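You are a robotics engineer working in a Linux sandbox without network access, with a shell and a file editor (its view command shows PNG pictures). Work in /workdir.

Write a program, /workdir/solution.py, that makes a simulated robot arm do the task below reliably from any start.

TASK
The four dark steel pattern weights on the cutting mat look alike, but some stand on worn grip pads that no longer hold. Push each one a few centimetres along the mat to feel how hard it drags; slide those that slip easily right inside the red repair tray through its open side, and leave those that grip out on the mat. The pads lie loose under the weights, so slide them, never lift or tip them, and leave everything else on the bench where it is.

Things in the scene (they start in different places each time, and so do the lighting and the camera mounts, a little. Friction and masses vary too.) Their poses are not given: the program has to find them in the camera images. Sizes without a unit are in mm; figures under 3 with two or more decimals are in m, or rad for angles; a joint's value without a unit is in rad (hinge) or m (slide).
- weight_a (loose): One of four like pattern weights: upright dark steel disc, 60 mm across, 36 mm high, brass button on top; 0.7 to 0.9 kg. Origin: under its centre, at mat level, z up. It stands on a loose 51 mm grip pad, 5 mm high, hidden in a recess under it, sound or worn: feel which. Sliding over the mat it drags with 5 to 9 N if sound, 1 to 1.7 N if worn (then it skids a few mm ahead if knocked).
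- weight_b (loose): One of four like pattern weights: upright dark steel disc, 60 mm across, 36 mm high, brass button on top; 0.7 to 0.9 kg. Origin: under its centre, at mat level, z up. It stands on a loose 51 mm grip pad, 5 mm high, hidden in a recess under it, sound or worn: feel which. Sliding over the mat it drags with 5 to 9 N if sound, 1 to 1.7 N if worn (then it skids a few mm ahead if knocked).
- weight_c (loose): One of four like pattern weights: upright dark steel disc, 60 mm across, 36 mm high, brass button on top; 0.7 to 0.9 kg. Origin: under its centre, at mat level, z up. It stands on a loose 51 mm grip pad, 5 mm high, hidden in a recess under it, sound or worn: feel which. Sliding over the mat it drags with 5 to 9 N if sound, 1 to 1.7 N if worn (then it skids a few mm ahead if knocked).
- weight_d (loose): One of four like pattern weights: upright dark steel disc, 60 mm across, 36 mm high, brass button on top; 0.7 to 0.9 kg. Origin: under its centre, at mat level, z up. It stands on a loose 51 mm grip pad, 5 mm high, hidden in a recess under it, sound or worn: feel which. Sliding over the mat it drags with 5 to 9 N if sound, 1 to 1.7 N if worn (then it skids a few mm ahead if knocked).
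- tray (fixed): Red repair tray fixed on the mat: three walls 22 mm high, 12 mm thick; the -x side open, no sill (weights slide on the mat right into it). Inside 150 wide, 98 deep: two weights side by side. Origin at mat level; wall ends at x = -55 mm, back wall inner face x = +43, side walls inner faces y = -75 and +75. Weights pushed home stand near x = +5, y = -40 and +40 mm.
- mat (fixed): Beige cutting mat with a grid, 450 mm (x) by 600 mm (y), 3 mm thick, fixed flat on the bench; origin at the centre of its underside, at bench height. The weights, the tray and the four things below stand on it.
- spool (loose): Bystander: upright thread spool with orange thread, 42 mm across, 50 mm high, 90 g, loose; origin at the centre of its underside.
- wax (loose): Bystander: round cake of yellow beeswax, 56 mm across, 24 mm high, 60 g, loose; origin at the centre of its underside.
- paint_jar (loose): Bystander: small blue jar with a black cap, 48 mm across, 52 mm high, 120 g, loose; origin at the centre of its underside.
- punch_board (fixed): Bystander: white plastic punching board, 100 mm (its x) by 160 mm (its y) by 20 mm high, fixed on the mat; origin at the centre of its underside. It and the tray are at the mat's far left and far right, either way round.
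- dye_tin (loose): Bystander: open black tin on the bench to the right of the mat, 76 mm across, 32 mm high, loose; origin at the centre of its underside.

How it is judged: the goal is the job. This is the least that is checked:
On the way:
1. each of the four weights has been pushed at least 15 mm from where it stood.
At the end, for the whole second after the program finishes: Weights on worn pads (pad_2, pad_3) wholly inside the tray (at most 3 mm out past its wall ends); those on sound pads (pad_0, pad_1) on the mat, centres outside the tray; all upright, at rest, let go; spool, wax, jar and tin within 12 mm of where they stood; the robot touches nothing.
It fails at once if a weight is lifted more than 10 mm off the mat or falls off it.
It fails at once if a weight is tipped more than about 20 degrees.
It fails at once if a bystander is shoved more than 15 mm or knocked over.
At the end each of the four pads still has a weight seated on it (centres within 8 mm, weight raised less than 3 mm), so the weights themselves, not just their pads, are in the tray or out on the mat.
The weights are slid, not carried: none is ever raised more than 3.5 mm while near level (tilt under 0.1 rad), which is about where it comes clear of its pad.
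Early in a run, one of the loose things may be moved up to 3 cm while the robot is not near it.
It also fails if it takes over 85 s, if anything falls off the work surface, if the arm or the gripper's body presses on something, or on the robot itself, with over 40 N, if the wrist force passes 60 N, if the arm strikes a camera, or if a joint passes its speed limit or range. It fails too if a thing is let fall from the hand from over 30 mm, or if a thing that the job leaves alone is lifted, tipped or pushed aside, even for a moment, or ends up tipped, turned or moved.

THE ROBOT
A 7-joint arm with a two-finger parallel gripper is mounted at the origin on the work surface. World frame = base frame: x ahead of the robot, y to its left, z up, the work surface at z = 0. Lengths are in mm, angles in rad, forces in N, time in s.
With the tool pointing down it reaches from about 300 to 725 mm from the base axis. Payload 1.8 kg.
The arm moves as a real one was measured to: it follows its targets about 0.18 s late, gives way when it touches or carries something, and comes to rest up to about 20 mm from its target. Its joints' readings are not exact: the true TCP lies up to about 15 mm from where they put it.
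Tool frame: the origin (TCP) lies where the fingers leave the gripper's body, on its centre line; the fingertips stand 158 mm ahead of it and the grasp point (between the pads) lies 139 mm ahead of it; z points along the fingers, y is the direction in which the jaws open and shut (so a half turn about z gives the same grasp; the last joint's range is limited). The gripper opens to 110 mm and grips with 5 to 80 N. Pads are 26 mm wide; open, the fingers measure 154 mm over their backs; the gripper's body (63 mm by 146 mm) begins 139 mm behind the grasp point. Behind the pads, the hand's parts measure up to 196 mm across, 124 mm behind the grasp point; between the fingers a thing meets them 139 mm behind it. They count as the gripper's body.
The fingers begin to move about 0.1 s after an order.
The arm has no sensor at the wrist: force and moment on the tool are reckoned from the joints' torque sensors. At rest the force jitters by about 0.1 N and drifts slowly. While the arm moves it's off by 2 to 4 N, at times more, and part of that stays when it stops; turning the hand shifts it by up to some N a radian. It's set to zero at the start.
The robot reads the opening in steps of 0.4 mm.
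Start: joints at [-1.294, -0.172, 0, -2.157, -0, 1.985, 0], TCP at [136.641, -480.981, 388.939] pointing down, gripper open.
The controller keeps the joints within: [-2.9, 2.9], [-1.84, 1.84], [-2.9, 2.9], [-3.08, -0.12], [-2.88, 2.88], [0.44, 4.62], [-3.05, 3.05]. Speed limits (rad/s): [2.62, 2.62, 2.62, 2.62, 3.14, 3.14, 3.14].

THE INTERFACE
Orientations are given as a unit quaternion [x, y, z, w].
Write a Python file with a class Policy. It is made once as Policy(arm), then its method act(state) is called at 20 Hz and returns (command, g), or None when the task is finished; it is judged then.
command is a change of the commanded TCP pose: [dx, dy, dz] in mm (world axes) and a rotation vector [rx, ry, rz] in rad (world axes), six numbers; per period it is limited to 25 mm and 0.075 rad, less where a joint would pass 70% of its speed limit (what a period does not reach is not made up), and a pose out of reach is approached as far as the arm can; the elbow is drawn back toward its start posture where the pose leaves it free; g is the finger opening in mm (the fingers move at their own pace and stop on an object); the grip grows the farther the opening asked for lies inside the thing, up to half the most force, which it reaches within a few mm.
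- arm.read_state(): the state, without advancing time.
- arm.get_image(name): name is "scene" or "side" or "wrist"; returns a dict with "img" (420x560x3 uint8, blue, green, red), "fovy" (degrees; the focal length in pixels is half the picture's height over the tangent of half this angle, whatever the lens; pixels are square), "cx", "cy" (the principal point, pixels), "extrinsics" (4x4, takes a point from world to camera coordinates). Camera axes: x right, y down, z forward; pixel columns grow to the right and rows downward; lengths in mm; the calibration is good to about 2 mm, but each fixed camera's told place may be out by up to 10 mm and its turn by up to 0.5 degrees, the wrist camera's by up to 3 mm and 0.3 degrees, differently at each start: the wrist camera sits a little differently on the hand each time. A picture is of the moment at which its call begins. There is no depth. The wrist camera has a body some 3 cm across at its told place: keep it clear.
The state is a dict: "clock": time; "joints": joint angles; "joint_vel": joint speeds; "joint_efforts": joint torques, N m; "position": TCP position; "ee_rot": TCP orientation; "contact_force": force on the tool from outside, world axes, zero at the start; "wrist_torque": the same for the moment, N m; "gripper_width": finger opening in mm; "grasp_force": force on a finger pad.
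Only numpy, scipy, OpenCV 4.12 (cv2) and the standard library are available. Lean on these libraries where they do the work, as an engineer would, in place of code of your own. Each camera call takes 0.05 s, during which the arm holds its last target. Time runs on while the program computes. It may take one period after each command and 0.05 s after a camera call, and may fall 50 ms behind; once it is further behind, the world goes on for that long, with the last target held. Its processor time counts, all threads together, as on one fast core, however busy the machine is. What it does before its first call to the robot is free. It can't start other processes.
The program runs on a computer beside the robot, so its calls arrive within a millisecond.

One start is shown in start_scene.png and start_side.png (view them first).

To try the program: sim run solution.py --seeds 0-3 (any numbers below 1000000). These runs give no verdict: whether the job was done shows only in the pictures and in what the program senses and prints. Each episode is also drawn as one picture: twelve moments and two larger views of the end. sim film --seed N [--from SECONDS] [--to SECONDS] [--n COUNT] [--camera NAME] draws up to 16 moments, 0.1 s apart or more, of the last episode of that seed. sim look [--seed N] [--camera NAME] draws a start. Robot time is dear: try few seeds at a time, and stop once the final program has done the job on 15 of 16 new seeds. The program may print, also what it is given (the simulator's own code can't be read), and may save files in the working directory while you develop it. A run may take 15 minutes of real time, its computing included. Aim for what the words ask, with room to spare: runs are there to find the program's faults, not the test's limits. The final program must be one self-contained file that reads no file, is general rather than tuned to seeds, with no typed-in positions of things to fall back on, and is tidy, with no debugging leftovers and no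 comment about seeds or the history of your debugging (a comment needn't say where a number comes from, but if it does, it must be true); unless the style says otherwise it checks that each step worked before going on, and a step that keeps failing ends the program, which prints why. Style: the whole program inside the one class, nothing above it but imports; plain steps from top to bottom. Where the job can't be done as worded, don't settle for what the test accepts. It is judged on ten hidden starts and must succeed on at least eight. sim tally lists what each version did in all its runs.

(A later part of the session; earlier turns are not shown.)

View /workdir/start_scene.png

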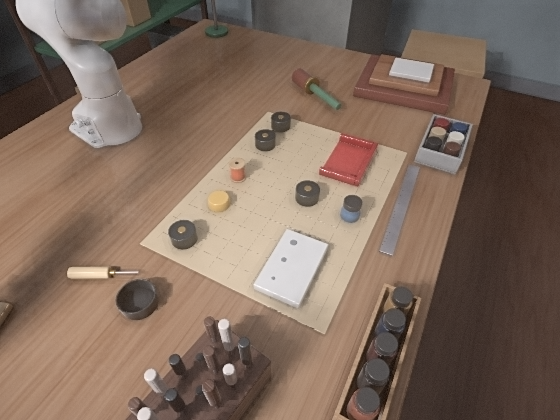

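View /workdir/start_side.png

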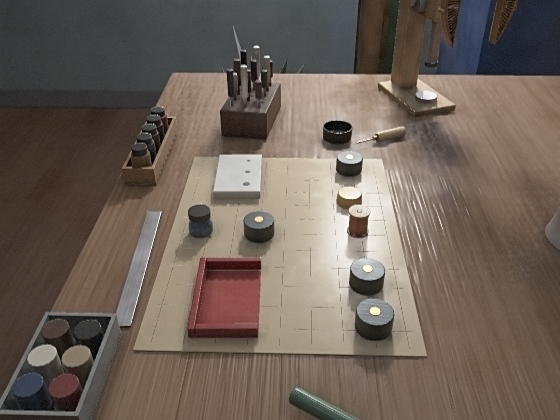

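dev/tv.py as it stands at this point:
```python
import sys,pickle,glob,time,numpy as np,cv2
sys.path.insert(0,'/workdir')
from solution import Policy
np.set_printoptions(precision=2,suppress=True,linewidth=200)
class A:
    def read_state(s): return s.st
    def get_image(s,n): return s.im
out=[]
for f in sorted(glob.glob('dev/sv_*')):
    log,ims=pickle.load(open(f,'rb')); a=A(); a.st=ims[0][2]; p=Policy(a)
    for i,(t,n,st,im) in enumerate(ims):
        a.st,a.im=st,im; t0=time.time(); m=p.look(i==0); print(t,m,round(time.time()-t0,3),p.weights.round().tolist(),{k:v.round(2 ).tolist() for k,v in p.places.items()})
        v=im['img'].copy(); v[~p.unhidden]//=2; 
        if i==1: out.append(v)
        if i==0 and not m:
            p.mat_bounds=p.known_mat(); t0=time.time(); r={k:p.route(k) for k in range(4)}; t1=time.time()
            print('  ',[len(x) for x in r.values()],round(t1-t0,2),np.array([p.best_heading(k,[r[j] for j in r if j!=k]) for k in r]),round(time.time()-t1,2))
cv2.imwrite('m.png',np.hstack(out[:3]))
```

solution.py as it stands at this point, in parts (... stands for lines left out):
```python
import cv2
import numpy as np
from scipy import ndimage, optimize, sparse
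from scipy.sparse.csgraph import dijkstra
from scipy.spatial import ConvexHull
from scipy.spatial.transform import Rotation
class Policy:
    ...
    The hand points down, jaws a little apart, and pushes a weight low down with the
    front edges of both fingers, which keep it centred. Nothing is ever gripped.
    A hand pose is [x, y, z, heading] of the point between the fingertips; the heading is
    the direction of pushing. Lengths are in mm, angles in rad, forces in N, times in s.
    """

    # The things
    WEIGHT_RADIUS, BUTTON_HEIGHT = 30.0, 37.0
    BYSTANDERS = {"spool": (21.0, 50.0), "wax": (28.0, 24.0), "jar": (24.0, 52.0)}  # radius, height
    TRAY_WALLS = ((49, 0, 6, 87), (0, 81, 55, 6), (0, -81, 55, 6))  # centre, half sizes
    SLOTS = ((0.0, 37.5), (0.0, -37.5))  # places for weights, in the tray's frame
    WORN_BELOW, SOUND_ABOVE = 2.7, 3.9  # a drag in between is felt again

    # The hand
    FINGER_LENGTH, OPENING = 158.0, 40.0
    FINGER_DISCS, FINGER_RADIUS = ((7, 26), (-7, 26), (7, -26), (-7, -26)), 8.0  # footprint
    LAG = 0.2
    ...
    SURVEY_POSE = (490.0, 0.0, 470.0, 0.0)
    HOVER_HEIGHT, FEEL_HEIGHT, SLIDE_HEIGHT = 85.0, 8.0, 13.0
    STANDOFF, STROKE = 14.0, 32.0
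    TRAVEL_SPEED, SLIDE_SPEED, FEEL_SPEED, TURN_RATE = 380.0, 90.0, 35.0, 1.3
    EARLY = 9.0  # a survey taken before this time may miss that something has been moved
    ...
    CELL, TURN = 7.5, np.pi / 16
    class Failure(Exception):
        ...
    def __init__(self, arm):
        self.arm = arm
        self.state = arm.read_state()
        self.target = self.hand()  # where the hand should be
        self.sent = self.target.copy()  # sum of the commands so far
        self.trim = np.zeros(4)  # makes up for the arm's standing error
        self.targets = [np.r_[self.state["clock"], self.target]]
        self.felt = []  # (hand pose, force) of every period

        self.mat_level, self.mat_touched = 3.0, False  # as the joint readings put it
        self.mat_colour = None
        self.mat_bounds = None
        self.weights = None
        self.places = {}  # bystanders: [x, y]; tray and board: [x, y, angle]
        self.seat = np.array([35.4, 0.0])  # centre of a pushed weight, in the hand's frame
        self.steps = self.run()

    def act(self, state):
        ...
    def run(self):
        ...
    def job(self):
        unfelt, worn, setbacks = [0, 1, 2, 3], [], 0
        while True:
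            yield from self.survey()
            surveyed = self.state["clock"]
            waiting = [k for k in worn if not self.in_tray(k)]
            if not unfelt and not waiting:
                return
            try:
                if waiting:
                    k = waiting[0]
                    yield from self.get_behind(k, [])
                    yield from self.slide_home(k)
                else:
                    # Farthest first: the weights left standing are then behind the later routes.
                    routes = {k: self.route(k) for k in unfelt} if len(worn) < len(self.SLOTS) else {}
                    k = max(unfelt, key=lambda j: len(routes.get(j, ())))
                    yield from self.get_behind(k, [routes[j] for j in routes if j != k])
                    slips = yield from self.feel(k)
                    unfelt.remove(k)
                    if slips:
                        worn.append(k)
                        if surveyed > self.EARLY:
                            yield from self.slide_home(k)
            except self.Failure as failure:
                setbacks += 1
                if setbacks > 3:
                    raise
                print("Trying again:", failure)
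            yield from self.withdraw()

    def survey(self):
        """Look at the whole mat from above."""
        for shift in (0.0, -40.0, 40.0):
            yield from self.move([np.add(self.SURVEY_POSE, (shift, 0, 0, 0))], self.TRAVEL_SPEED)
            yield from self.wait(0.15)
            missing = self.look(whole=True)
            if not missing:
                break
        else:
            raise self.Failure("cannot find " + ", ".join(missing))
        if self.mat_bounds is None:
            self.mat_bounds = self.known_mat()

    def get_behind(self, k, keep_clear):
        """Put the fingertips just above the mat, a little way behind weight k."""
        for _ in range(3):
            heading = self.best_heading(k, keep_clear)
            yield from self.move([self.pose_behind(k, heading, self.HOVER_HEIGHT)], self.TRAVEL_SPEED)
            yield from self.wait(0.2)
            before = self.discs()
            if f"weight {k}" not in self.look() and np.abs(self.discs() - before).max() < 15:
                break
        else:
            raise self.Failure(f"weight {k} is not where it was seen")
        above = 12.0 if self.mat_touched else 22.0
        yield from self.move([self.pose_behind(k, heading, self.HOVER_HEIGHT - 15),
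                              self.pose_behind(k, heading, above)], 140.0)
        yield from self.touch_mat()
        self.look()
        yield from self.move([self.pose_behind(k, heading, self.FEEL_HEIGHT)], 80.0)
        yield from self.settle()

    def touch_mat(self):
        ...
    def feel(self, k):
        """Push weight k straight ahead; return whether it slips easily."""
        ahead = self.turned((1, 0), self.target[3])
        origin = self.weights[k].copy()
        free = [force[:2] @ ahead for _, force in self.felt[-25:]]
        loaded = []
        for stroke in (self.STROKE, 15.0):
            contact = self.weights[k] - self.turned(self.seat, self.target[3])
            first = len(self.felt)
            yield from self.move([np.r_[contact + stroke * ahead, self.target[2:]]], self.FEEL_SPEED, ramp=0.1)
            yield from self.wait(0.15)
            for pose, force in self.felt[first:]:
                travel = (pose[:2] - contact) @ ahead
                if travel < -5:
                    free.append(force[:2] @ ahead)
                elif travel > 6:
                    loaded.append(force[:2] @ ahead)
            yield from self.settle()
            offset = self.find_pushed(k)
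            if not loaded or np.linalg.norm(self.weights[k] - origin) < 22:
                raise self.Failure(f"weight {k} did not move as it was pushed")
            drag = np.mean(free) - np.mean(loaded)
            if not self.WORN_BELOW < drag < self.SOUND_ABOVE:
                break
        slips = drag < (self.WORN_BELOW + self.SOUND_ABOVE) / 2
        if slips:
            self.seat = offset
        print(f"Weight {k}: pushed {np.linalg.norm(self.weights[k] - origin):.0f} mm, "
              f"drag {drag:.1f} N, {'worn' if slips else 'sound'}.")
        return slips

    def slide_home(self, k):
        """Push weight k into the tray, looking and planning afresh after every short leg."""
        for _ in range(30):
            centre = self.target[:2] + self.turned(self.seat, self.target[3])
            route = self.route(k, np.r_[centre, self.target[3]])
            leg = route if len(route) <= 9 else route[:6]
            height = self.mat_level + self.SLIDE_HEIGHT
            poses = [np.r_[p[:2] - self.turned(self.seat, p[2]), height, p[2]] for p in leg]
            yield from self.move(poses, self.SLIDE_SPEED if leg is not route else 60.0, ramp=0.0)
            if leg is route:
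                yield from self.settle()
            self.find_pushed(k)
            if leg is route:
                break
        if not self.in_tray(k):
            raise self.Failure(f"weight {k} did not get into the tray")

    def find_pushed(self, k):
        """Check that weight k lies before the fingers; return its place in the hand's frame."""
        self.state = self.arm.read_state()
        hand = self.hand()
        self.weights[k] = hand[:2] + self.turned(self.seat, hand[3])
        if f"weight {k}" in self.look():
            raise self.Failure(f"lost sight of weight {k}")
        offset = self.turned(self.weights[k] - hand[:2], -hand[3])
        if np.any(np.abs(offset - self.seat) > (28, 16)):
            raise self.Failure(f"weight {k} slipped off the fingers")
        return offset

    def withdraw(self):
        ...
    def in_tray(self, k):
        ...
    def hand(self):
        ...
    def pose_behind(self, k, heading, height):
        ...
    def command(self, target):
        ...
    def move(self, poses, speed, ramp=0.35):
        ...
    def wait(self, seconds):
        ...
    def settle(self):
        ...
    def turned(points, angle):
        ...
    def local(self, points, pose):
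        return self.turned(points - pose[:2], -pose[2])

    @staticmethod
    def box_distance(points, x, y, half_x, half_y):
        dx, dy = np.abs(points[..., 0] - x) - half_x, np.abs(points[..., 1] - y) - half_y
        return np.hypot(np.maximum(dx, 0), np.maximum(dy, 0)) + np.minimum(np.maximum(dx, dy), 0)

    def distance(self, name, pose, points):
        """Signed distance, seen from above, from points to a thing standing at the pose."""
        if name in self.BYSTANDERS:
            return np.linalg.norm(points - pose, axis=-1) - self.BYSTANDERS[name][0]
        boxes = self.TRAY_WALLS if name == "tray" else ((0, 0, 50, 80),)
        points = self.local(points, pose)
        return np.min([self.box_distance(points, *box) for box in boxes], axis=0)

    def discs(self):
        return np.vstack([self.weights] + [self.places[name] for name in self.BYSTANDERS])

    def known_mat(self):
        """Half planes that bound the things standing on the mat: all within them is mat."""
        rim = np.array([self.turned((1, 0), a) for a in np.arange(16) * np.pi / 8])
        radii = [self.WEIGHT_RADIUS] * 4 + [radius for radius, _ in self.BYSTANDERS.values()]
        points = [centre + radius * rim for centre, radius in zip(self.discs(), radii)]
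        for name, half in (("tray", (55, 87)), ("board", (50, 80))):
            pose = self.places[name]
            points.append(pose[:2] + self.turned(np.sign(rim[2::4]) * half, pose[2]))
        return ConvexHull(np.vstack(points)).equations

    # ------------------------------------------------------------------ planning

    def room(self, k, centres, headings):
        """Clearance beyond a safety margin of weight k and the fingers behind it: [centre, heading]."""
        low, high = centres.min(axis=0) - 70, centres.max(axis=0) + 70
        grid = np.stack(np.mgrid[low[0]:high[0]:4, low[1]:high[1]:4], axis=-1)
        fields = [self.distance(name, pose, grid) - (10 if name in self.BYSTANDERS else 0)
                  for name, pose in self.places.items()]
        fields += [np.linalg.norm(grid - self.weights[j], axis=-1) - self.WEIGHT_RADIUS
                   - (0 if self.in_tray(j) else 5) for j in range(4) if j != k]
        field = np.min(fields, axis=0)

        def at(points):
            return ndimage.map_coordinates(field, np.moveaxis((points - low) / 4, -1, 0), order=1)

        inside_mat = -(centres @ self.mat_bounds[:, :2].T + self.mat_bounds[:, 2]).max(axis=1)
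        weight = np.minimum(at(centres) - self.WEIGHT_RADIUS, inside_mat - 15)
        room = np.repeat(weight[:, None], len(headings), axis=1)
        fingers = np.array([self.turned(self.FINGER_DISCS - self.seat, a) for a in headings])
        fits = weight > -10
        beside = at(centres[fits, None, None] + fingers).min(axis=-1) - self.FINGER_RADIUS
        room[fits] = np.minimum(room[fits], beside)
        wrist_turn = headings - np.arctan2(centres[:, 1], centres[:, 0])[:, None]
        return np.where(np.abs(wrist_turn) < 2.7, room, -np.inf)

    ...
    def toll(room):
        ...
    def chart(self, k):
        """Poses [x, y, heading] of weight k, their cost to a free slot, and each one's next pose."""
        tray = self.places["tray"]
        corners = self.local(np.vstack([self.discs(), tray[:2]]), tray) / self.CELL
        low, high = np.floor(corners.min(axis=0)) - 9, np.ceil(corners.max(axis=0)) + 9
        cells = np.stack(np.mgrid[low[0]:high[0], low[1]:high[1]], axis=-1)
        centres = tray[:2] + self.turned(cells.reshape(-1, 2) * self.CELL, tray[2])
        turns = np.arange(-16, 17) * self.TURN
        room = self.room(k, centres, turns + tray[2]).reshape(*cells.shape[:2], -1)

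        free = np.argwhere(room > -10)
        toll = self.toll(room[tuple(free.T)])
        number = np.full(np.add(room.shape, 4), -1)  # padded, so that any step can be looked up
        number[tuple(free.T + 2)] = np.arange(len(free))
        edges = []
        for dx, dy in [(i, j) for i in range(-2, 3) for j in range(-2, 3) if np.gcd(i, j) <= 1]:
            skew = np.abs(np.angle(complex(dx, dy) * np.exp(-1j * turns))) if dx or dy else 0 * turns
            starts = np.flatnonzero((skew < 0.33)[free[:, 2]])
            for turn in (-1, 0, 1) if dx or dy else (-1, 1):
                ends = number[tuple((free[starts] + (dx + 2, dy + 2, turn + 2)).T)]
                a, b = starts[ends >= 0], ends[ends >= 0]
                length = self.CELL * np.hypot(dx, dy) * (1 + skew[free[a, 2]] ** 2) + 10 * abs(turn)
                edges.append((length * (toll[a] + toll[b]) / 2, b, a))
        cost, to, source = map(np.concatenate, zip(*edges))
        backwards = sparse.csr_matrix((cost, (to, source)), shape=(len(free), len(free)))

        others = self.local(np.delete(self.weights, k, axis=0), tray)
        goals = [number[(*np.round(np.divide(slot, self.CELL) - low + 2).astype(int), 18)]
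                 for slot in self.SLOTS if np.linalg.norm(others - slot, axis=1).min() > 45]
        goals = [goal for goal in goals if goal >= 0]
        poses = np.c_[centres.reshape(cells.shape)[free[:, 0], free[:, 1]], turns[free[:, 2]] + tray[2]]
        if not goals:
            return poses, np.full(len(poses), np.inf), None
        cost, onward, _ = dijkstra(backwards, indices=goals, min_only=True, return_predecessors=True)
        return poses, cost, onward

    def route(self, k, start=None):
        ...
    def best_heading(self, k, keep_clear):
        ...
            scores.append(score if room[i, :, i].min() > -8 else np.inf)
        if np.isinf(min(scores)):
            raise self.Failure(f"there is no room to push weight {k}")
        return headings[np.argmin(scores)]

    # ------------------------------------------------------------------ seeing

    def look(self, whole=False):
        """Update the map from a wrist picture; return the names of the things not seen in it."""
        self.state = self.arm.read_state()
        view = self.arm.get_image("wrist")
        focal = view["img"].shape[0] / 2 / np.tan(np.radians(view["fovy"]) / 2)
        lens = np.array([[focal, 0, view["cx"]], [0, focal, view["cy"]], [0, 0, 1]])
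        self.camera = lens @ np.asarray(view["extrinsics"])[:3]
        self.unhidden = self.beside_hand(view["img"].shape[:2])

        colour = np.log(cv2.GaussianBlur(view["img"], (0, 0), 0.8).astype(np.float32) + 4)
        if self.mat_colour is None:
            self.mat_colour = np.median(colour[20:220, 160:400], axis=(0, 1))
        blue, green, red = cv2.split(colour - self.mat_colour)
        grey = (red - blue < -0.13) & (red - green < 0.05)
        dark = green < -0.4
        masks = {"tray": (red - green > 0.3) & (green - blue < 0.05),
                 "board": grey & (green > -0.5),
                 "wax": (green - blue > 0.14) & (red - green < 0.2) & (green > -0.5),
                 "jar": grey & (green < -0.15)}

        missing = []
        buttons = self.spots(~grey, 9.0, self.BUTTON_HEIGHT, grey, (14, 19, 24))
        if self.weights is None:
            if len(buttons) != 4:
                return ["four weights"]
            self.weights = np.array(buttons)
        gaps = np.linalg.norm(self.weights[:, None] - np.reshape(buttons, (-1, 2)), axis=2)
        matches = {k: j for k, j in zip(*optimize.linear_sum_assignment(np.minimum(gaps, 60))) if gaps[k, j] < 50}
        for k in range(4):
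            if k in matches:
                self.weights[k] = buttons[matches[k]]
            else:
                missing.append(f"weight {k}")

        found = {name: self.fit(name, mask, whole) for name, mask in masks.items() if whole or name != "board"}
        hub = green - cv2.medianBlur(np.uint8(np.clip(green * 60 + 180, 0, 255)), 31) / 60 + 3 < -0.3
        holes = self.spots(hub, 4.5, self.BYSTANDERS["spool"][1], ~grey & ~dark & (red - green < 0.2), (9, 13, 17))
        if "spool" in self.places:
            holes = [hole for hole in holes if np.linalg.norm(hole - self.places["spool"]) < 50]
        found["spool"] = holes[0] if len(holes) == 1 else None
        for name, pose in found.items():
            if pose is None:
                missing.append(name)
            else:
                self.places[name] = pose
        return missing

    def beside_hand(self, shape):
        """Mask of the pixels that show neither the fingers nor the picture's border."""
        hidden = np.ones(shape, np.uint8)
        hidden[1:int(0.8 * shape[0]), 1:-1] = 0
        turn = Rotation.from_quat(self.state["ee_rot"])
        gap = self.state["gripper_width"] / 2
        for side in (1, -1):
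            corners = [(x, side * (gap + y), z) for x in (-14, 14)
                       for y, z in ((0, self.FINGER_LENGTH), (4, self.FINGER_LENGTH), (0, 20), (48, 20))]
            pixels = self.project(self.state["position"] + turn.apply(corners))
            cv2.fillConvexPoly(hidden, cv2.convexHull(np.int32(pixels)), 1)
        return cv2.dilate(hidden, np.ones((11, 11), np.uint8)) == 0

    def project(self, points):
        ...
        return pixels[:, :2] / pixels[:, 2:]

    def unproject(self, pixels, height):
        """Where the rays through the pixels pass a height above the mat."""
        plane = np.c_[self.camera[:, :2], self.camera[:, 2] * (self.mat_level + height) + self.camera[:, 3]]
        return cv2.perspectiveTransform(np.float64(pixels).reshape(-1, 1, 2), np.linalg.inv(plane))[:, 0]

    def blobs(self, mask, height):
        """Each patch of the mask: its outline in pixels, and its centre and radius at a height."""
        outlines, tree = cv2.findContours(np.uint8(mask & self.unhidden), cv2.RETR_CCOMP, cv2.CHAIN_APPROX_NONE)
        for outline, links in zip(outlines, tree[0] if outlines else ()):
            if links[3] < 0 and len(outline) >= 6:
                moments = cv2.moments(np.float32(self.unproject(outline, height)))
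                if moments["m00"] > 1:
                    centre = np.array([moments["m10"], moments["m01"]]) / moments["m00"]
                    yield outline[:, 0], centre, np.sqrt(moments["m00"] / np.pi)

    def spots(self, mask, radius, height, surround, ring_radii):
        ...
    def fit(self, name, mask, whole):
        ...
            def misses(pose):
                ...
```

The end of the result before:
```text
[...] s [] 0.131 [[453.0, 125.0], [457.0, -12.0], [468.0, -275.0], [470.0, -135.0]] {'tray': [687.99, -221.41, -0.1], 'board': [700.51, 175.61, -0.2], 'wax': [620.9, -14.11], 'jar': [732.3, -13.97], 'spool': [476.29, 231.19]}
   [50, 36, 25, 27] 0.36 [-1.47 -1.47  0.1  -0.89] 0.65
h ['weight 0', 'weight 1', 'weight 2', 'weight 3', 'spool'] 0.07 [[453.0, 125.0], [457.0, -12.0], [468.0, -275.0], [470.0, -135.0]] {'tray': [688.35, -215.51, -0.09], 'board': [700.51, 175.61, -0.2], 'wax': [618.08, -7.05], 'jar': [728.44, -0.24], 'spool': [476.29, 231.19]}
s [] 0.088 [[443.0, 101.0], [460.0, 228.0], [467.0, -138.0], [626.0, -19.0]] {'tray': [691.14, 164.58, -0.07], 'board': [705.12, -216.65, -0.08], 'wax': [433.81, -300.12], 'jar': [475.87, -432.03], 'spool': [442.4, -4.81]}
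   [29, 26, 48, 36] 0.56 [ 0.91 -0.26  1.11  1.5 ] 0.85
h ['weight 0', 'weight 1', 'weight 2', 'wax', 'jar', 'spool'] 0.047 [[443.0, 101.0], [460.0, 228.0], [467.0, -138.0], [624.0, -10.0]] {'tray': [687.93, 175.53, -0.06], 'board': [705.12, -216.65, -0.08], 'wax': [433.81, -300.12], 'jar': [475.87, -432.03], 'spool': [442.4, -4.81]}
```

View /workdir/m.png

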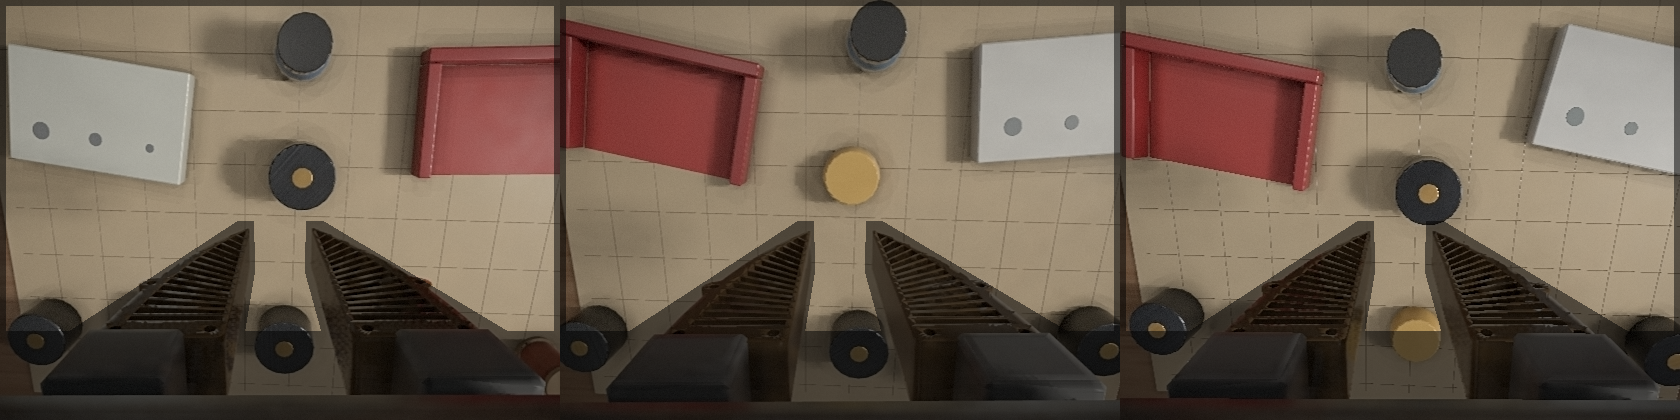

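```bash
cd /workdir; cat > dev/tm.py <<'E'
import sys,pickle,glob,time,numpy as np,cv2
out=[]
for f in sorted(glob.glob('dev/sv_*')):
    log,ims=pickle.load(open(f,'rb')); im=ims[0][3]['img']
    c=np.log(cv2.GaussianBlur(im,(0,0),.8).astype(np.float32)+4); b,g,r=cv2.split(c-np.median(c[20:220,160:400],axis=(0,1)))
    grey=(r-b<-.13)&(r-g<.05); mat=(abs(r-g)<.05)&(abs(g-b)<.07)&(g>-.5)
    wax=(g-b>.14)&(r-g<.2)&(g>-.5); tray=(r-g>.3)&(g-b<.05)
    v=np.zeros_like(im); v[mat]=(90,90,90); v[grey]=(255,255,255); v[grey&(g<-.15)]=(255,0,0); v[wax]=(0,255,255); v[tray]=(0,0,255); out.append(v[:300])
cv2.imwrite('m.png',np.vstack([np.hstack(out[:3]),np.hstack(out[3:])]))
E
python3 dev/tm.py; OMP_NUM_THREADS=1 python3 -m cProfile -s tottime dev/tv.py | grep -A22 tottime
```

View /workdir/m.png

```text
   ncalls  tottime  percall  cumtime  percall filename:lineno(function)
       32    1.608    0.050    3.738    0.117 solution.py:341(chart)
    14530    1.001    0.000    1.001    0.000 {method 'reduce' of 'numpy.ufunc' objects}
       16    0.557    0.035    3.113    0.195 solution.py:401(best_heading)
       96    0.410    0.004    0.410    0.004 {built-in method scipy.ndimage._nd_image.geometric_transform}
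       48    0.308    0.006    1.541    0.032 solution.py:313(room)
       32    0.276    0.009    0.276    0.009 {built-in method scipy.sparse._sparsetools.coo_tocsr}
     6654    0.205    0.000    0.920    0.000 _linalg.py:2623(norm)
     2026    0.182    0.000    0.182    0.000 solution.py:285(box_distance)
       96    0.132    0.001    0.563    0.006 solution.py:323(at)
       12    0.109    0.009    0.952    0.079 solution.py:424(look)
        1    0.101    0.101    7.255    7.255 tv.py:1(<module>)
    20057    0.091    0.000    0.092    0.000 {built-in method numpy.array}
      508    0.086    0.000    0.086    0.000 {built-in method marshal.loads}
    98/95    0.083    0.001    0.090    0.001 {built-in method _imp.create_dynamic}
     2910    0.071    0.000    0.089    0.000 _index_tricks_impl.py:344(__getitem__)
       12    0.071    0.006    0.071    0.006 {medianBlur}
       32    0.066    0.002    0.066    0.002 {built-in method scipy.sparse._sparsetools.csr_sort_indices}
     4050    0.060    0.000    0.073    0.000 solution.py:277(turned)
      576    0.057    0.000    0.057    0.000 {method 'nonzero' of 'numpy.ndarray' objects}
     1734    0.052    0.000    0.427    0.000 solution.py:290(distance)
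       12    0.046    0.004    0.046    0.004 {split}
        1    0.037    0.037    0.037    0.037 {imwrite}
```

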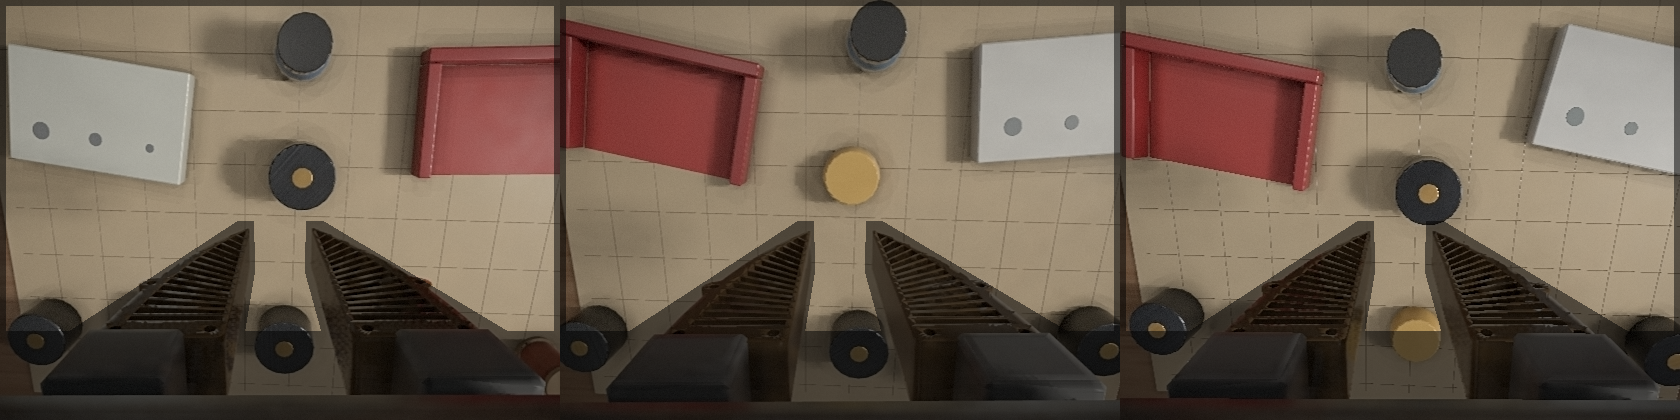

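```bash
cd /workdir; python3 dev/tm.py
```

View /workdir/m.png

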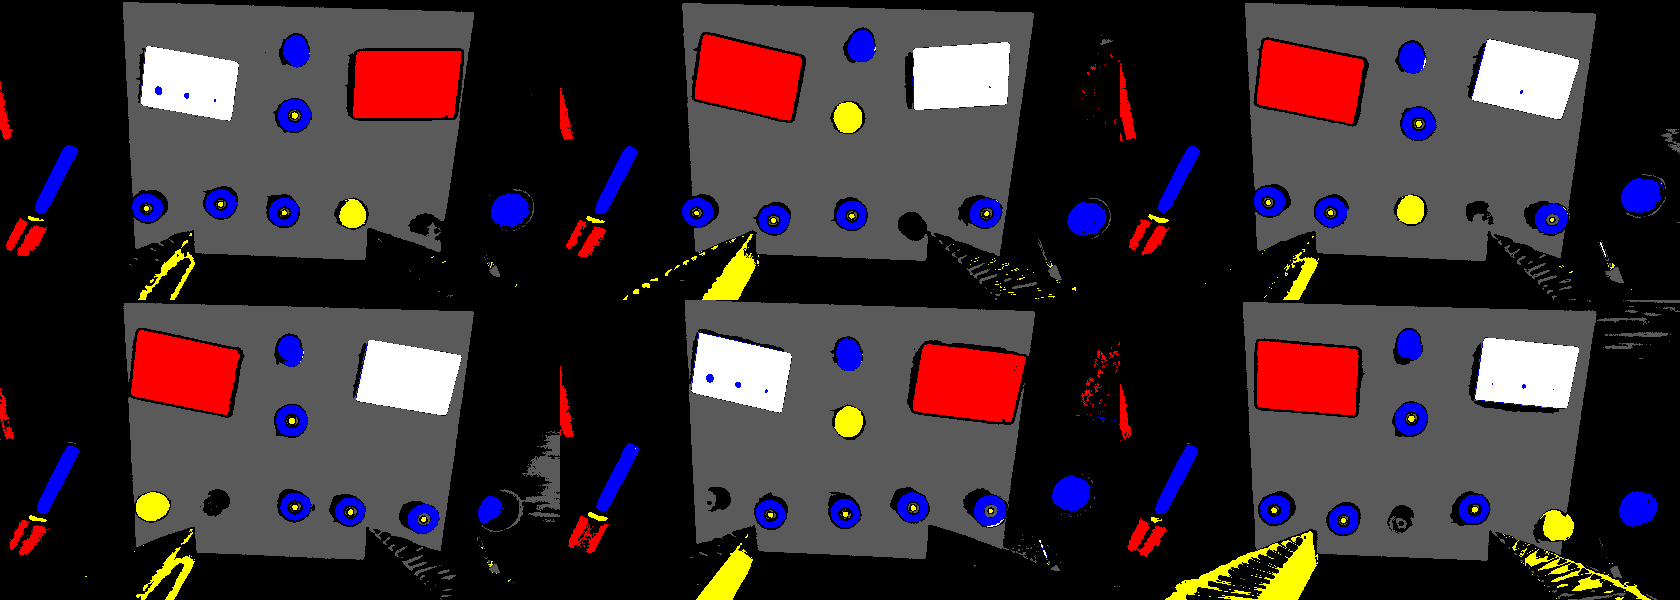

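```bash
cd /workdir; python3 - <<'E'
s=open('solution.py').read()
a=s.index("    def look(self, whole=False):"); b=s.index("    def beside_hand(")
s=s[:a]+'''    def look(self, pushed=None):
        """Update the map from a wrist picture; return the names of the things not seen in it."""
        self.state = self.arm.read_state()
        view = self.arm.get_image("wrist")
        focal = view["img"].shape[0] / 2 / np.tan(np.radians(view["fovy"]) / 2)
        lens = np.array([[focal, 0, view["cx"]], [0, focal, view["cy"]], [0, 0, 1]])
        self.camera = lens @ np.asarray(view["extrinsics"])[:3]
        self.unhidden = self.beside_hand(view["img"].shape[:2])
        found = self.find_things(view["img"])

        # The joint readings' errors shift a whole picture, so the unseen things go along with the seen.
        shifts = [found[name][:2] - self.places[name][:2] for name in found if name in self.places and name != pushed]
        shifts = [shift for shift in shifts if np.linalg.norm(shift) < 20]
        if shifts:
            shift = np.median(shifts, axis=0)
            for pose in self.places.values():
                pose[:2] += shift
            if self.mat_bounds is not None:
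                self.mat_bounds[:, 2] -= self.mat_bounds[:, :2] @ shift
        self.places.update(found)
        return [name for name in (*self.WEIGHTS, *self.BYSTANDERS, *self.BOXES) if name not in found]

    def find_things(self, picture):
        """Poses of the things in the picture, told apart by their colours relative to the mat's."""
        smooth = cv2.GaussianBlur(picture, (0, 0), 0.8)
        colour = cv2.log(smooth.astype(np.float32) + 4)
        if self.mat_colour is None:
            self.mat_colour = np.median(colour[20:220, 160:400], axis=(0, 1))
        blue, green, red = cv2.split(colour - self.mat_colour)
        grey = (red - blue < -0.13) & (red - green < 0.05)
        beige = (np.abs(red - green) < 0.06) & (np.abs(green - blue) < 0.08)
        yellow = (green - blue > 0.14) & (red - green < 0.2) & (green > -0.6)
        pale = ~grey & (red - green < 0.25) & (green > -0.5)
        hollow = green < cv2.blur(green, (25, 25)) - 0.25

        found = self.match(self.WEIGHTS, self.spots(~grey, 9.0, self.BUTTON_HEIGHT, grey, (14, 19, 24), 0.8))
        weights = np.reshape([found.get(name, self.places.get(name, (0, 0))) for name in self.WEIGHTS], (-1, 2))
        caps = self.spots(grey & (green < -0.15), 23.0, 44.0, beige, (34, 38), 0.55)
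        found |= self.match(["jar"], [cap for cap in caps if np.linalg.norm(weights - cap, axis=1).min() > 35])
        found |= self.match(["wax"], self.spots(yellow, 28.0, 20.0, ~yellow, (42,), 0.8))
        found |= self.match(["spool"], self.spots(hollow, 4.5, 50.0, pale & ~hollow, (9, 13, 17), 0.8))
        found |= self.fit("tray", (red - green > 0.3) & (green - blue < 0.05), weights)
        found |= self.fit("board", grey & (green > -0.5), weights)
        return found

    def match(self, names, centres):
        """Give each name the centre near its last place; new things must be found in the right number."""
        if names[0] not in self.places:
            return dict(zip(names, centres)) if len(centres) == len(names) else {}
        gaps = np.linalg.norm([self.places[name] - np.reshape(centres, (-1, 2)) for name in names], axis=2)
        pairs = zip(*optimize.linear_sum_assignment(np.minimum(gaps, 60)))
        return {names[i]: centres[j] for i, j in pairs if gaps[i, j] < 55}

'''+s[b:]
a=s.index("    def blobs(self")
s=s[:a]+'''    def patches(self, mask, height):
        """Each patch of the mask: its outline, where that is a true edge, and its centre and radius."""
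        clear = cv2.erode(np.uint8(self.unhidden), np.ones((3, 3), np.uint8)) > 0
        outlines, tree = cv2.findContours(np.uint8(mask & self.unhidden), cv2.RETR_CCOMP, cv2.CHAIN_APPROX_NONE)
        for outline, links in zip(outlines, tree[0] if outlines else ()):
            if links[3] < 0 and len(outline) >= 6:
                moments = cv2.moments(np.float32(self.unproject(outline, height)))
                if moments["m00"] > 1:
                    centre = np.array([moments["m10"], moments["m01"]]) / moments["m00"]
                    outline = outline[:, 0]
                    yield outline, clear[outline[:, 1], outline[:, 0]], centre, np.sqrt(moments["m00"] / np.pi)

    def spots(self, mask, radius, height, surround, ring_radii, share):
        """Centres of the mask's round patches of that radius that lie ringed by `surround`."""
        angles = np.arange(24) * np.pi / 12
        ring = np.vstack([r * np.c_[np.cos(angles), np.sin(angles)] for r in ring_radii])
        centres = []
        for outline, true_edge, centre, size in self.patches(mask, height):
            if abs(size - radius) < 2 + 0.2 * radius and true_edge.mean() > 0.85:
                pixels = self.project(np.c_[centre + ring, np.full(len(ring), self.mat_level + height)])
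                u, v = np.clip(np.round(pixels).astype(int), 0, np.subtract(mask.shape[::-1], 1)).T
                seen = self.unhidden[v, u]
                compact = np.linalg.norm(self.unproject(outline, height) - centre, axis=1).max() < 1.5 * size
                if compact and seen.mean() > 0.55 and surround[v, u][seen].mean() > share:
                    centres.append(centre)
        return centres

    def fit(self, name, mask, weights):
        """The pose at which the tray's or the board's silhouette matches a patch of the mask."""
        half_x, half_y, height = self.BOXES[name]
        mask = cv2.morphologyEx(np.uint8(mask), cv2.MORPH_OPEN, np.ones((3, 3), np.uint8)) > 0
        patches = sorted(self.patches(mask, height / 2), key=lambda patch: -patch[3])
        for outline, true_edge, centre, size in patches:
            if name in self.places:
                guess = self.places[name]
                if size < 28 or np.linalg.norm(centre - guess[:2]) > 90:
                    continue
            elif 0.7 < np.pi * size ** 2 / (4 * half_x * half_y) < 1.5:
                angle = np.radians(cv2.minAreaRect(np.float32(self.unproject(outline, height / 2)))[2])
                guess = np.r_[centre, (angle + np.pi / 4) % (np.pi / 2) - np.pi / 4]
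            else:
                continue
            if true_edge.sum() < 40:
                continue
            outline = outline[true_edge][::1 + true_edge.sum() // 100]
            rays = np.array([self.unproject(outline, h) for h in np.linspace(0, height, 5)])
            # Where a weight hides the thing, the patch's edge is not the thing's own.
            behind = np.array([self.unproject(outline, h) for h in (0, 18, 36)])
            rays = rays[:, np.linalg.norm(behind[:, :, None] - weights, axis=3).min(axis=(0, 2)) > 38]
            if rays.shape[1] < 20:
                continue

            def misses(pose):
                floor = self.box_distance(self.local(rays[0], pose), 0, 0, half_x, half_y)
                return np.minimum(self.distance(name, pose, rays).min(axis=0), floor)

            scale = np.array([1, 1, 150])
            pose = optimize.least_squares(lambda p: np.r_[misses(p), 0.2 * scale * (p - guess)], guess,
                                          loss="soft_l1", f_scale=1.5, x_scale=1 / scale, max_nfev=8).x
            if np.mean(np.abs(misses(pose)) < 5) > 0.65:
                return {name: pose}
        return {}
'''
s=s.replace('''    WEIGHT_RADIUS, BUTTON_HEIGHT = 30.0, 37.0
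    BYSTANDERS = {"spool": (21.0, 50.0), "wax": (28.0, 24.0), "jar": (24.0, 52.0)}  # radius, height
''','''    WEIGHTS = ("weight 1", "weight 2", "weight 3", "weight 4")
    WEIGHT_RADIUS, BUTTON_HEIGHT = 30.0, 37.0
    BYSTANDERS = {"spool": 21.0, "wax": 28.0, "jar": 24.0}  # radii
    BOXES = {"tray": (55.0, 87.0, 22.0), "board": (50.0, 80.0, 20.0)}  # half sizes, height
''')
s=s.replace('''        self.weights = None
        self.places = {}  # bystanders: [x, y]; tray and board: [x, y, angle]
''','''        self.places = {}  # round things: [x, y]; tray and board: [x, y, angle]
        self.camera = self.unhidden = None  # of the latest picture
''')
s=s.replace("self.weights[k]","self.places[k]").replace('f"weight {k}" not in','k not in').replace('f"weight {k}" in self.look()','k in self.look(pushed=k)')
s=s.replace("weight {k}","{k}").replace("Weight {k}","{k}").replace("[0, 1, 2, 3], [], 0","list(self.WEIGHTS), [], 0").replace("self.look(whole=True)","self.look()")
a=s.index("    def distance(self"); b=s.index("    # ------------------------------------------------------------------ planning")
s=s[:a]+'''    def distance(self, name, pose, points):
        """Signed distance, seen from above, from points to a thing standing at the pose."""
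        if name not in self.BOXES:
            radius = self.BYSTANDERS.get(name, self.WEIGHT_RADIUS)
            return np.hypot(points[..., 0] - pose[0], points[..., 1] - pose[1]) - radius
        boxes = self.TRAY_WALLS if name == "tray" else [(0, 0, *self.BOXES[name][:2])]
        points = self.local(points, pose)
        return np.min([self.box_distance(points, *box) for box in boxes], axis=0)

    def layout(self, leave_out=None):
        """Centres of the round things in the tray's frame."""
        centres = [self.places[name] for name in (*self.WEIGHTS, *self.BYSTANDERS) if name != leave_out]
        return self.local(np.array(centres), self.places["tray"])

    def known_mat(self):
        """Half planes that bound the things standing on the mat: all within them is mat."""
        rim = np.array([self.turned((1, 0), a) for a in np.arange(16) * np.pi / 8])
        points = []
        for name, pose in self.places.items():
            if name in self.BOXES:
                points.append(pose[:2] + self.turned(np.sign(rim[2::4]) * self.BOXES[name][:2], pose[2]))
            else:
                points.append(pose + self.BYSTANDERS.get(name, self.WEIGHT_RADIUS) * rim)
        return ConvexHull(np.vstack(points)).equations

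'''+s[b:]
a=s.index("        fields = [self.distance"); b=s.index("        def at(points)")
s=s[:a]+'''        margins = {name: 10 for name in self.BYSTANDERS}
        margins |= {name: 5 for name in self.WEIGHTS if not self.in_tray(name)}
        field = np.min([self.distance(name, pose, grid) - margins.get(name, 0)
                        for name, pose in self.places.items() if name != k], axis=0)

'''+s[b:]
s=s.replace("corners = self.local(np.vstack([self.discs(), tray[:2]]), tray) / self.CELL","corners = np.vstack([self.layout(), self.SLOTS]) / self.CELL")
s=s.replace("np.floor(corners.min(axis=0)) - 9, np.ceil(corners.max(axis=0)) + 9","np.floor(corners.min(axis=0)) - 5, np.ceil(corners.max(axis=0)) + 5")
s=s.replace("others = self.local(np.delete(self.weights, k, axis=0), tray)","others = self.layout(leave_out=k)")
s=s.replace('''            before = self.discs()
            if k not in self.look() and np.abs(self.discs() - before).max() < 15:''','''            before = self.layout()
            if k not in self.look() and np.abs(self.layout() - before).max() < 12:''')
a=s.index("    def slide_home("); b=s.index("    def find_pushed(")
s=s[:a]+'''    def slide_home(self, k):
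        """Push weight k into the tray in short legs, with a look after each."""
        planned_for, route = np.inf, None
        for _ in range(30):
            tray = self.places["tray"]
            if np.abs(self.layout(leave_out=k) - planned_for).max() > 10:
                planned_for = self.layout(leave_out=k)
                centre = self.target[:2] + self.turned(self.seat, self.target[3])
                route = self.route(k, np.r_[centre, self.target[3]])
                route = np.c_[self.local(route[:, :2], tray), route[:, 2] - tray[2]]
            leg, route = np.split(route, [5 if len(route) > 7 else len(route)])
            poses = [np.r_[tray[:2] + self.turned(p[:2] - self.turned(self.seat, p[2]), tray[2]),
                           self.mat_level + self.SLIDE_HEIGHT, p[2] + tray[2]] for p in leg]
            yield from self.move(poses, self.SLIDE_SPEED if len(route) > 7 else self.SLIDE_SPEED / 1.5, ramp=0.0)
            if len(route) == 0:
                break
            self.find_pushed(k)
        yield from self.settle()
        self.find_pushed(k)
        if not self.in_tray(k):
            raise self.Failure(f"{k} did not get into the tray")

'''+s[b:]
open('solution.py','w').write(s)
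t=open('dev/tv.py').read()
t=t.replace("p.look(i==0)","p.look()").replace("p.weights.round().tolist(),","").replace("for k in range(4)","for k in p.WEIGHTS").replace("cv2.imwrite","#")
open('dev/tv.py','w').write(t)
E
grep -n "self.weights\|discs" solution.py; OMP_NUM_THREADS=1 python3 dev/tv.py
cat > dev/tail.py <<'E'


import pickle, time, os
_Base = Policy
class Policy(_Base):
    def __init__(s, arm):
        s._log=[]; s._looks=[]; s._ev=[]; s._side=[]
        outer=s
        class W:
            def read_state(w): return arm.read_state()
            def get_image(w,n):
                outer._im=arm.get_image(n); return outer._im
        _Base.__init__(s, W())
    def look(s,*a,**k):
        m=_Base.look(s,*a,**k)
        s._looks.append((dict(s.state),s._im,m,{n:p.copy() for n,p in s.places.items()},s.mat_level))
        return m
    def _wrap(name):
        def f(s,*a,**k):
            s._ev.append((name,'in',s.state['clock'],len(s._log),a[:1]))
            r=yield from getattr(_Base,name)(s,*a,**k)
            s._ev.append((name,'out',s.state['clock'],len(s._log),a[:1]))
            if name=='touch_mat': print('   mat %.1f at'%s.mat_level,s.target.round(2),'t=%.1f'%s.state['clock'])
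            if name=='slide_home': print('   home',s.local(s.places[a[0]],s.places['tray']).round(1),'seat',s.seat.round(1),'t=%.1f'%s.state['clock'])
            return r
        return f
    for _n in ('survey','get_behind','touch_mat','feel','slide_home','withdraw'): locals()[_n]=_wrap(_n)
    def act(s,st):
        try: r=_Base.act(s,st)
        except Exception:
            import traceback; print(traceback.format_exc()); r=None
        s._log.append((dict(st),s.target.copy(),s.trim.copy()))
        if r is None or st['clock']>84:
            tag='%d'%(int(s._looks[0][1]['img'].sum())%100000); print('   log',tag)
            pickle.dump((s._log,s._looks,s._ev),open('/workdir/dev/run_%s.pkl'%tag,'wb')); return None
        return r
E
cat > dev/go.sh <<'E'
cd /workdir; cat solution.py dev/tail.py > dev/logged.py; sim run dev/logged.py --seeds $1
E
```

```text
s [] 0.092 {'weight 1': [458.91, -9.62], 'weight 2': [462.76, 241.85], 'weight 3': [473.2, 105.87], 'weight 4': [630.7, -24.19], 'jar': [733.09, -23.5], 'wax': [455.58, -137.24], 'spool': [432.82, -283.58], 'tray': [686.19, -218.06, 0.01], 'board': [682.69, 161.72, -0.15]}
   [36, 67, 50, 36] 0.37 [-1.56 -0.77 -1.36 -1.16] 0.62
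h ['weight 1', 'weight 2', 'weight 3', 'spool', 'wax'] 0.052 {'weight 1': [458.84, -0.59], 'weight 2': [462.69, 250.88], 'weight 3': [473.13, 114.9], 'weight 4': [629.44, -15.53], 'jar': [734.2, -12.62], 'wax': [455.51, -128.21], 'spool': [432.75, -274.55], 'tray': [687.73, -212.73, 0.03], 'board': [679.41, 171.13, -0.14]}
s [] 0.055 {'weight 1': [442.47, 119.68], 'weight 2': [453.7, -23.84], 'weight 3': [461.97, -268.04], 'weight 4': [454.3, 260.81], 'jar': [740.16, -31.91], 'wax': [627.84, -12.18], 'spool': [432.18, -138.45], 'tray': [691.7, 163.52, -0.21], 'board': [700.21, -207.83, 0.07]}
   [29, 37, 64, 29] 0.38 [ 1.36  1.56  1.17 -0.4 ] 0.63
h ['weight 1', 'weight 2', 'weight 3', 'weight 4', 'spool'] 0.039 {'weight 1': [442.73, 127.73], 'weight 2': [453.97, -15.79], 'weight 3': [462.23, -259.98], 'weight 4': [454.56, 268.86], 'jar': [741.56, -22.32], 'wax': [627.75, -5.66], 'spool': [432.44, -130.4], 'tray': [688.69, 173.37, -0.2], 'board': [700.83, -203.84, 0.09]}
s [] 0.041 {'weight 1': [450.89, -279.67], 'weight 2': [456.89, 124.6], 'weight 3': [474.11, 238.53], 'weight 4': [617.03, -31.62], 'jar': [722.09, -16.77], 'wax': [461.38, -21.54], 'spool': [405.62, -351.03], 'tray': [684.96, 160.83, -0.18], 'board': [695.16, -215.66, -0.2]}
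   [63, 26, 25, 39] 0.48 [-0.38 -1.56 -0.38  1.  ] 0.75
h ['weight 1', 'weight 2', 'weight 3', 'spool', 'wax'] 0.048 {'weight 1': [449.68, -269.31], 'weight 2': [455.68, 134.96], 'weight 3': [472.91, 248.9], 'weight 4': [615.43, -21.56], 'jar': [723.65, -5.06], 'wax': [460.17, -11.17], 'spool': [404.42, -340.67], 'tray': [681.16, 171.49, -0.17], 'board': [694.35, -207.14, -0.19]}
s [] 0.047 {'weight 1': [451.31, -264.4], 'weight 2': [462.97, -130.41], 'weight 3': [469.7, -29.37], 'weight 4': [621.76, -19.71], 'jar': [733.36, -14.22], 'wax': [463.19, 237.07], 'spool': [473.03, 118.81], 'tray': [699.84, 169.62, -0.19], 'board': [697.99, -220.87, -0.15]}
   [69, 57, 38, 38] 0.37 [0.79 0.79 1.58 1.19] 0.68
h ['weight 1', 'weight 2', 'weight 3', 'spool', 'wax'] 0.056 {'weight 1': [450.68, -255.02], 'weight 2': [462.34, -121.03], 'weight 3': [469.08, -19.99], 'weight 4': [620.83, -10.92], 'jar': [735.35, -2.68], 'wax': [462.56, 246.44], 'spool': [472.4, 128.18], 'tray': [696.63, 179.58, -0.17], 'board': [697.67, -215.87, -0.13]}
s [] 0.061 {'weight 1': [452.57, 124.99], 'weight 2': [456.69, -11.81], 'weight 3': [467.59, -275.35], 'weight 4': [470.2, -134.74], 'jar': [726.9, -11.21], 'wax': [620.98, -13.91], 'spool': [476.29, 231.19], 'tray': [687.75, -221.34, -0.1], 'board': [700.48, 175.57, -0.2]}
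   [50, 36, 25, 27] 0.39 [-1.48 -1.48  0.09 -0.89] 0.89
h ['weight 1', 'weight 2', 'weight 3', 'weight 4', 'spool'] 0.076 {'weight 1': [452.3, 134.6], 'weight 2': [456.42, -2.2], 'weight 3': [467.31, -265.74], 'weight 4': [469.93, -125.13], 'jar': [728.12, 0.24], 'wax': [619.85, -5.69], 'spool': [476.02, 240.8], 'tray': [688.34, -215.55, -0.09], 'board': [696.39, 186.56, -0.19]}
s [] 0.085 {'weight 1': [442.73, 101.41], 'weight 2': [459.89, 228.09], 'weight 3': [467.31, -137.74], 'weight 4': [625.52, -18.73], 'jar': [741.99, -12.04], 'wax': [435.05, -297.93], 'spool': [442.4, -4.81], 'tray': [691.27, 164.75, -0.07], 'board': [705.23, -216.74, -0.08]}
   [29, 26, 48, 36] 0.77 [ 0.91 -0.26  1.11  1.31] 1.16
h ['weight 1', 'weight 2', 'weight 3', 'spool', 'wax'] 0.044 {'weight 1': [441.66, 111.23], 'weight 2': [458.82, 237.9], 'weight 3': [466.24, -127.93], 'weight 4': [623.8, -9.89], 'jar': [741.57, -1.05], 'wax': [433.98, -288.11], 'spool': [441.33, 5.01], 'tray': [687.93, 175.53, -0.06], 'board': [704.98, -212.8, -0.08]}
```

```bash
cd /workdir; cat > dev/ts.py <<'E'
import sys,pickle,glob,time,numpy as np,cv2
sys.path.insert(0,'/workdir')
from solution import Policy
np.set_printoptions(precision=2,suppress=True,linewidth=200)
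class A:
    def read_state(s): return s.st
    def get_image(s,n): return s.im
out=[]
for f,xy in zip(sorted(glob.glob('dev/sv_*')),[(433,-283),(432,-138),(454,-152),(473,119),(476,231),(442,-5)]):
    log,ims=pickle.load(open(f,'rb')); a=A(); a.st=ims[0][2]; p=Policy(a); a.im=ims[0][3]; p.look()
    c=np.log(cv2.GaussianBlur(a.im['img'],(0,0),.8).astype(np.float32)+4); b,g,r=cv2.split(c-p.mat_colour)
    hol=g<cv2.blur(g,(25,25))-.25
    for o,te,ce,sz in p.patches(hol,50):
        if np.linalg.norm(ce-xy)<10: print(ce,sz)
    u,v=p.project(np.array([[*xy,53.]]))[0].round().astype(int)
    print(g[v,u-12:u+13]);print((r-g)[v,u-12:u+13])
    k=a.im['img'].copy();k[hol]=(255,0,0)
    out.append(cv2.resize(np.vstack([a.im['img'][v-25:v+25,u-25:u+25],k[v-25:v+25,u-25:u+25]]),None,fx=5,fy=5,interpolation=0))
cv2.imwrite('m.png',np.hstack(out))
E
python3 dev/ts.py
```

View /workdir/m.png

```text
[ 432.82 -283.58] 3.640958068448923
[-0.15  0.06  0.12  0.13  0.14  0.14  0.13  0.12  0.04 -0.22 -0.67 -0.91 -0.93 -0.79 -0.42 -0.09  0.05  0.08  0.1   0.1   0.08  0.06  0.07  0.07 -0.04]
[0.11 0.07 0.06 0.05 0.05 0.04 0.04 0.04 0.04 0.04 0.1  0.12 0.12 0.12 0.08 0.05 0.05 0.05 0.06 0.06 0.06 0.07 0.07 0.07 0.08]
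[ 432.18 -138.45] 4.0642088804154435
[-0.38 -0.14 -0.01  0.   -0.01 -0.02 -0.02 -0.02 -0.05 -0.2  -0.59 -1.06 -1.21 -1.12 -0.74 -0.27 -0.05 -0.01 -0.01 -0.01  0.    0.01  0.01  0.01 -0.04]
[0.1  0.07 0.06 0.07 0.08 0.08 0.08 0.08 0.07 0.07 0.12 0.19 0.19 0.17 0.13 0.08 0.06 0.07 0.07 0.07 0.07 0.07 0.07 0.05 0.05]
[ 454.14 -152.94] 3.888452924027754
[-0.45 -0.11  0.09  0.15  0.15  0.15  0.14  0.13  0.12  0.04 -0.25 -0.76 -1.04 -1.03 -0.79 -0.34 -0.06  0.02  0.03  0.05  0.09  0.1   0.12  0.13  0.13]
[0.11 0.06 0.04 0.04 0.03 0.04 0.04 0.04 0.03 0.03 0.05 0.1  0.13 0.14 0.12 0.06 0.05 0.05 0.06 0.06 0.05 0.05 0.04 0.03 0.03]
[473.03 118.81] 3.9343085423103785
[-0.34 -0.18 -0.06 -0.03 -0.02 -0.01 -0.03 -0.04 -0.1  -0.3  -0.69 -0.99 -1.05 -0.94 -0.61 -0.24 -0.06 -0.02 -0.03 -0.04 -0.06 -0.08 -0.07 -0.04 -0.05]
[0.04 0.04 0.04 0.05 0.06 0.06 0.07 0.06 0.06 0.07 0.12 0.16 0.16 0.13 0.1  0.06 0.05 0.06 0.07 0.07 0.08 0.09 0.09 0.08 0.09]
[476.29 231.19] 3.5191772464671214
[-0.09 -0.07 -0.03 -0.01 -0.01 -0.01 -0.01 -0.01 -0.04 -0.23 -0.6  -0.89 -0.96 -0.91 -0.61 -0.28 -0.12 -0.09 -0.08 -0.09 -0.1  -0.12 -0.1  -0.07 -0.1 ]
[0.02 0.02 0.03 0.03 0.03 0.03 0.03 0.02 0.02 0.03 0.06 0.08 0.08 0.08 0.06 0.04 0.04 0.05 0.05 0.06 0.07 0.09 0.1  0.12 0.17]
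[442.4   -4.81] 3.8509821013417165
[-0.27 -0.07  0.01  0.02  0.   -0.04 -0.04 -0.01 -0.03 -0.25 -0.72 -1.12 -1.21 -1.   -0.54 -0.17 -0.01  0.01 -0.02 -0.06 -0.07 -0.06 -0.06 -0.04 -0.06]
[0.05 0.03 0.04 0.05 0.06 0.07 0.07 0.05 0.03 0.05 0.09 0.15 0.17 0.14 0.08 0.05 0.04 0.05 0.06 0.07 0.07 0.06 0.06 0.04 0.04]
```

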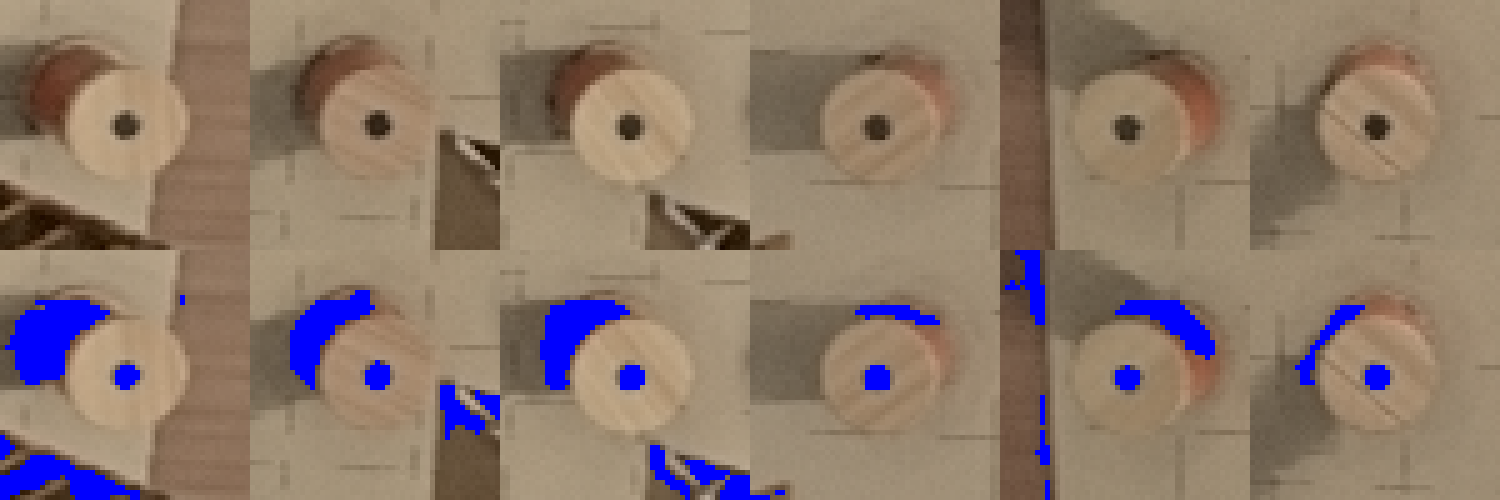

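```bash
cd /workdir; cat >> dev/ts.py <<'E'
log,ims=pickle.load(open(sorted(glob.glob('dev/sv_*'))[2],'rb')); a=A(); a.st=ims[0][2]; p=Policy(a); a.im=ims[0][3]; p.look()
c=np.log(cv2.GaussianBlur(a.im['img'],(0,0),.8).astype(np.float32)+4); b,g,r=cv2.split(c-p.mat_colour)
u,v=p.project(np.array([[454,-153,53.]]))[0].round().astype(int)
print((r-b)[v,u-12:u+13]);print(p.unhidden[v-10:v+11:2,u-10:u+11:2]*1)
u,v=p.project(np.array([[405,-351,53.]]))[0].round().astype(int);print(g[v,u-12:u+13],(r-g)[v,u-12:u+13])
hol=g<cv2.blur(g,(25,25))-.25;grey = (r - b < -0.13) & (r - g < 0.05)
print(p.spots(hol,4.5,50,~hol,(9,13,17),.8), p.spots(hol,4.5,50,~grey,(9,13,17),.8))
E
python3 dev/ts.py | tail -18
```

```text
[0.02 0.02 0.03 0.03 0.03 0.03 0.03 0.02 0.02 0.03 0.06 0.08 0.08 0.08 0.06 0.04 0.04 0.05 0.05 0.06 0.07 0.09 0.1  0.12 0.17]
[442.4   -4.81] 3.8509821013417165
[-0.27 -0.07  0.01  0.02  0.   -0.04 -0.04 -0.01 -0.03 -0.25 -0.72 -1.12 -1.21 -1.   -0.54 -0.17 -0.01  0.01 -0.02 -0.06 -0.07 -0.06 -0.06 -0.04 -0.06]
[0.05 0.03 0.04 0.05 0.06 0.07 0.07 0.05 0.03 0.05 0.09 0.15 0.17 0.14 0.08 0.05 0.04 0.05 0.06 0.07 0.07 0.06 0.06 0.04 0.04]
[0.09 0.05 0.04 0.06 0.06 0.07 0.06 0.05 0.03 0.09 0.26 0.34 0.32 0.25 0.11 0.07 0.08 0.1  0.11 0.09 0.08 0.07 0.05 0.04 0.04]
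[[1 1 1 1 1 1 1 1 1 1 1]
 [1 1 1 1 1 1 1 1 1 1 1]
 [1 1 1 1 1 1 1 1 1 1 1]
 [1 1 1 1 1 1 1 1 1 1 1]
 [1 1 1 1 1 1 1 1 1 1 1]
 [1 1 1 1 1 1 1 1 1 1 1]
 [1 1 1 1 1 1 1 1 1 1 1]
 [1 1 1 1 0 0 0 0 0 0 0]
 [1 1 1 1 0 0 0 0 0 0 0]
 [1 1 1 1 0 0 0 0 0 0 0]
 [1 1 1 1 0 0 0 0 0 0 0]]
[-0.29 -0.29 -0.29 -0.29 -0.29 -0.29 -0.29 -0.29 -0.3  -0.32 -0.4  -0.55 -0.67 -0.67 -0.52 -0.35 -0.28 -0.29 -0.37 -0.47 -0.44 -0.16  0.16  0.15 -0.2 ] [ 0.12  0.12  0.12  0.12  0.12  0.12  0.12  0.12  0.12  0.12  0.12  0.15  0.17  0.17  0.15  0.1   0.09  0.09  0.09  0.09  0.07  0.01 -0.02 -0.02  0.04]
[array([ 405.62, -351.03]), array([ 661.38, -247.27]), array([ 671.04, -199.8 ]), array([ 680.7 , -152.19])] [array([ 405.62, -351.03])]
```

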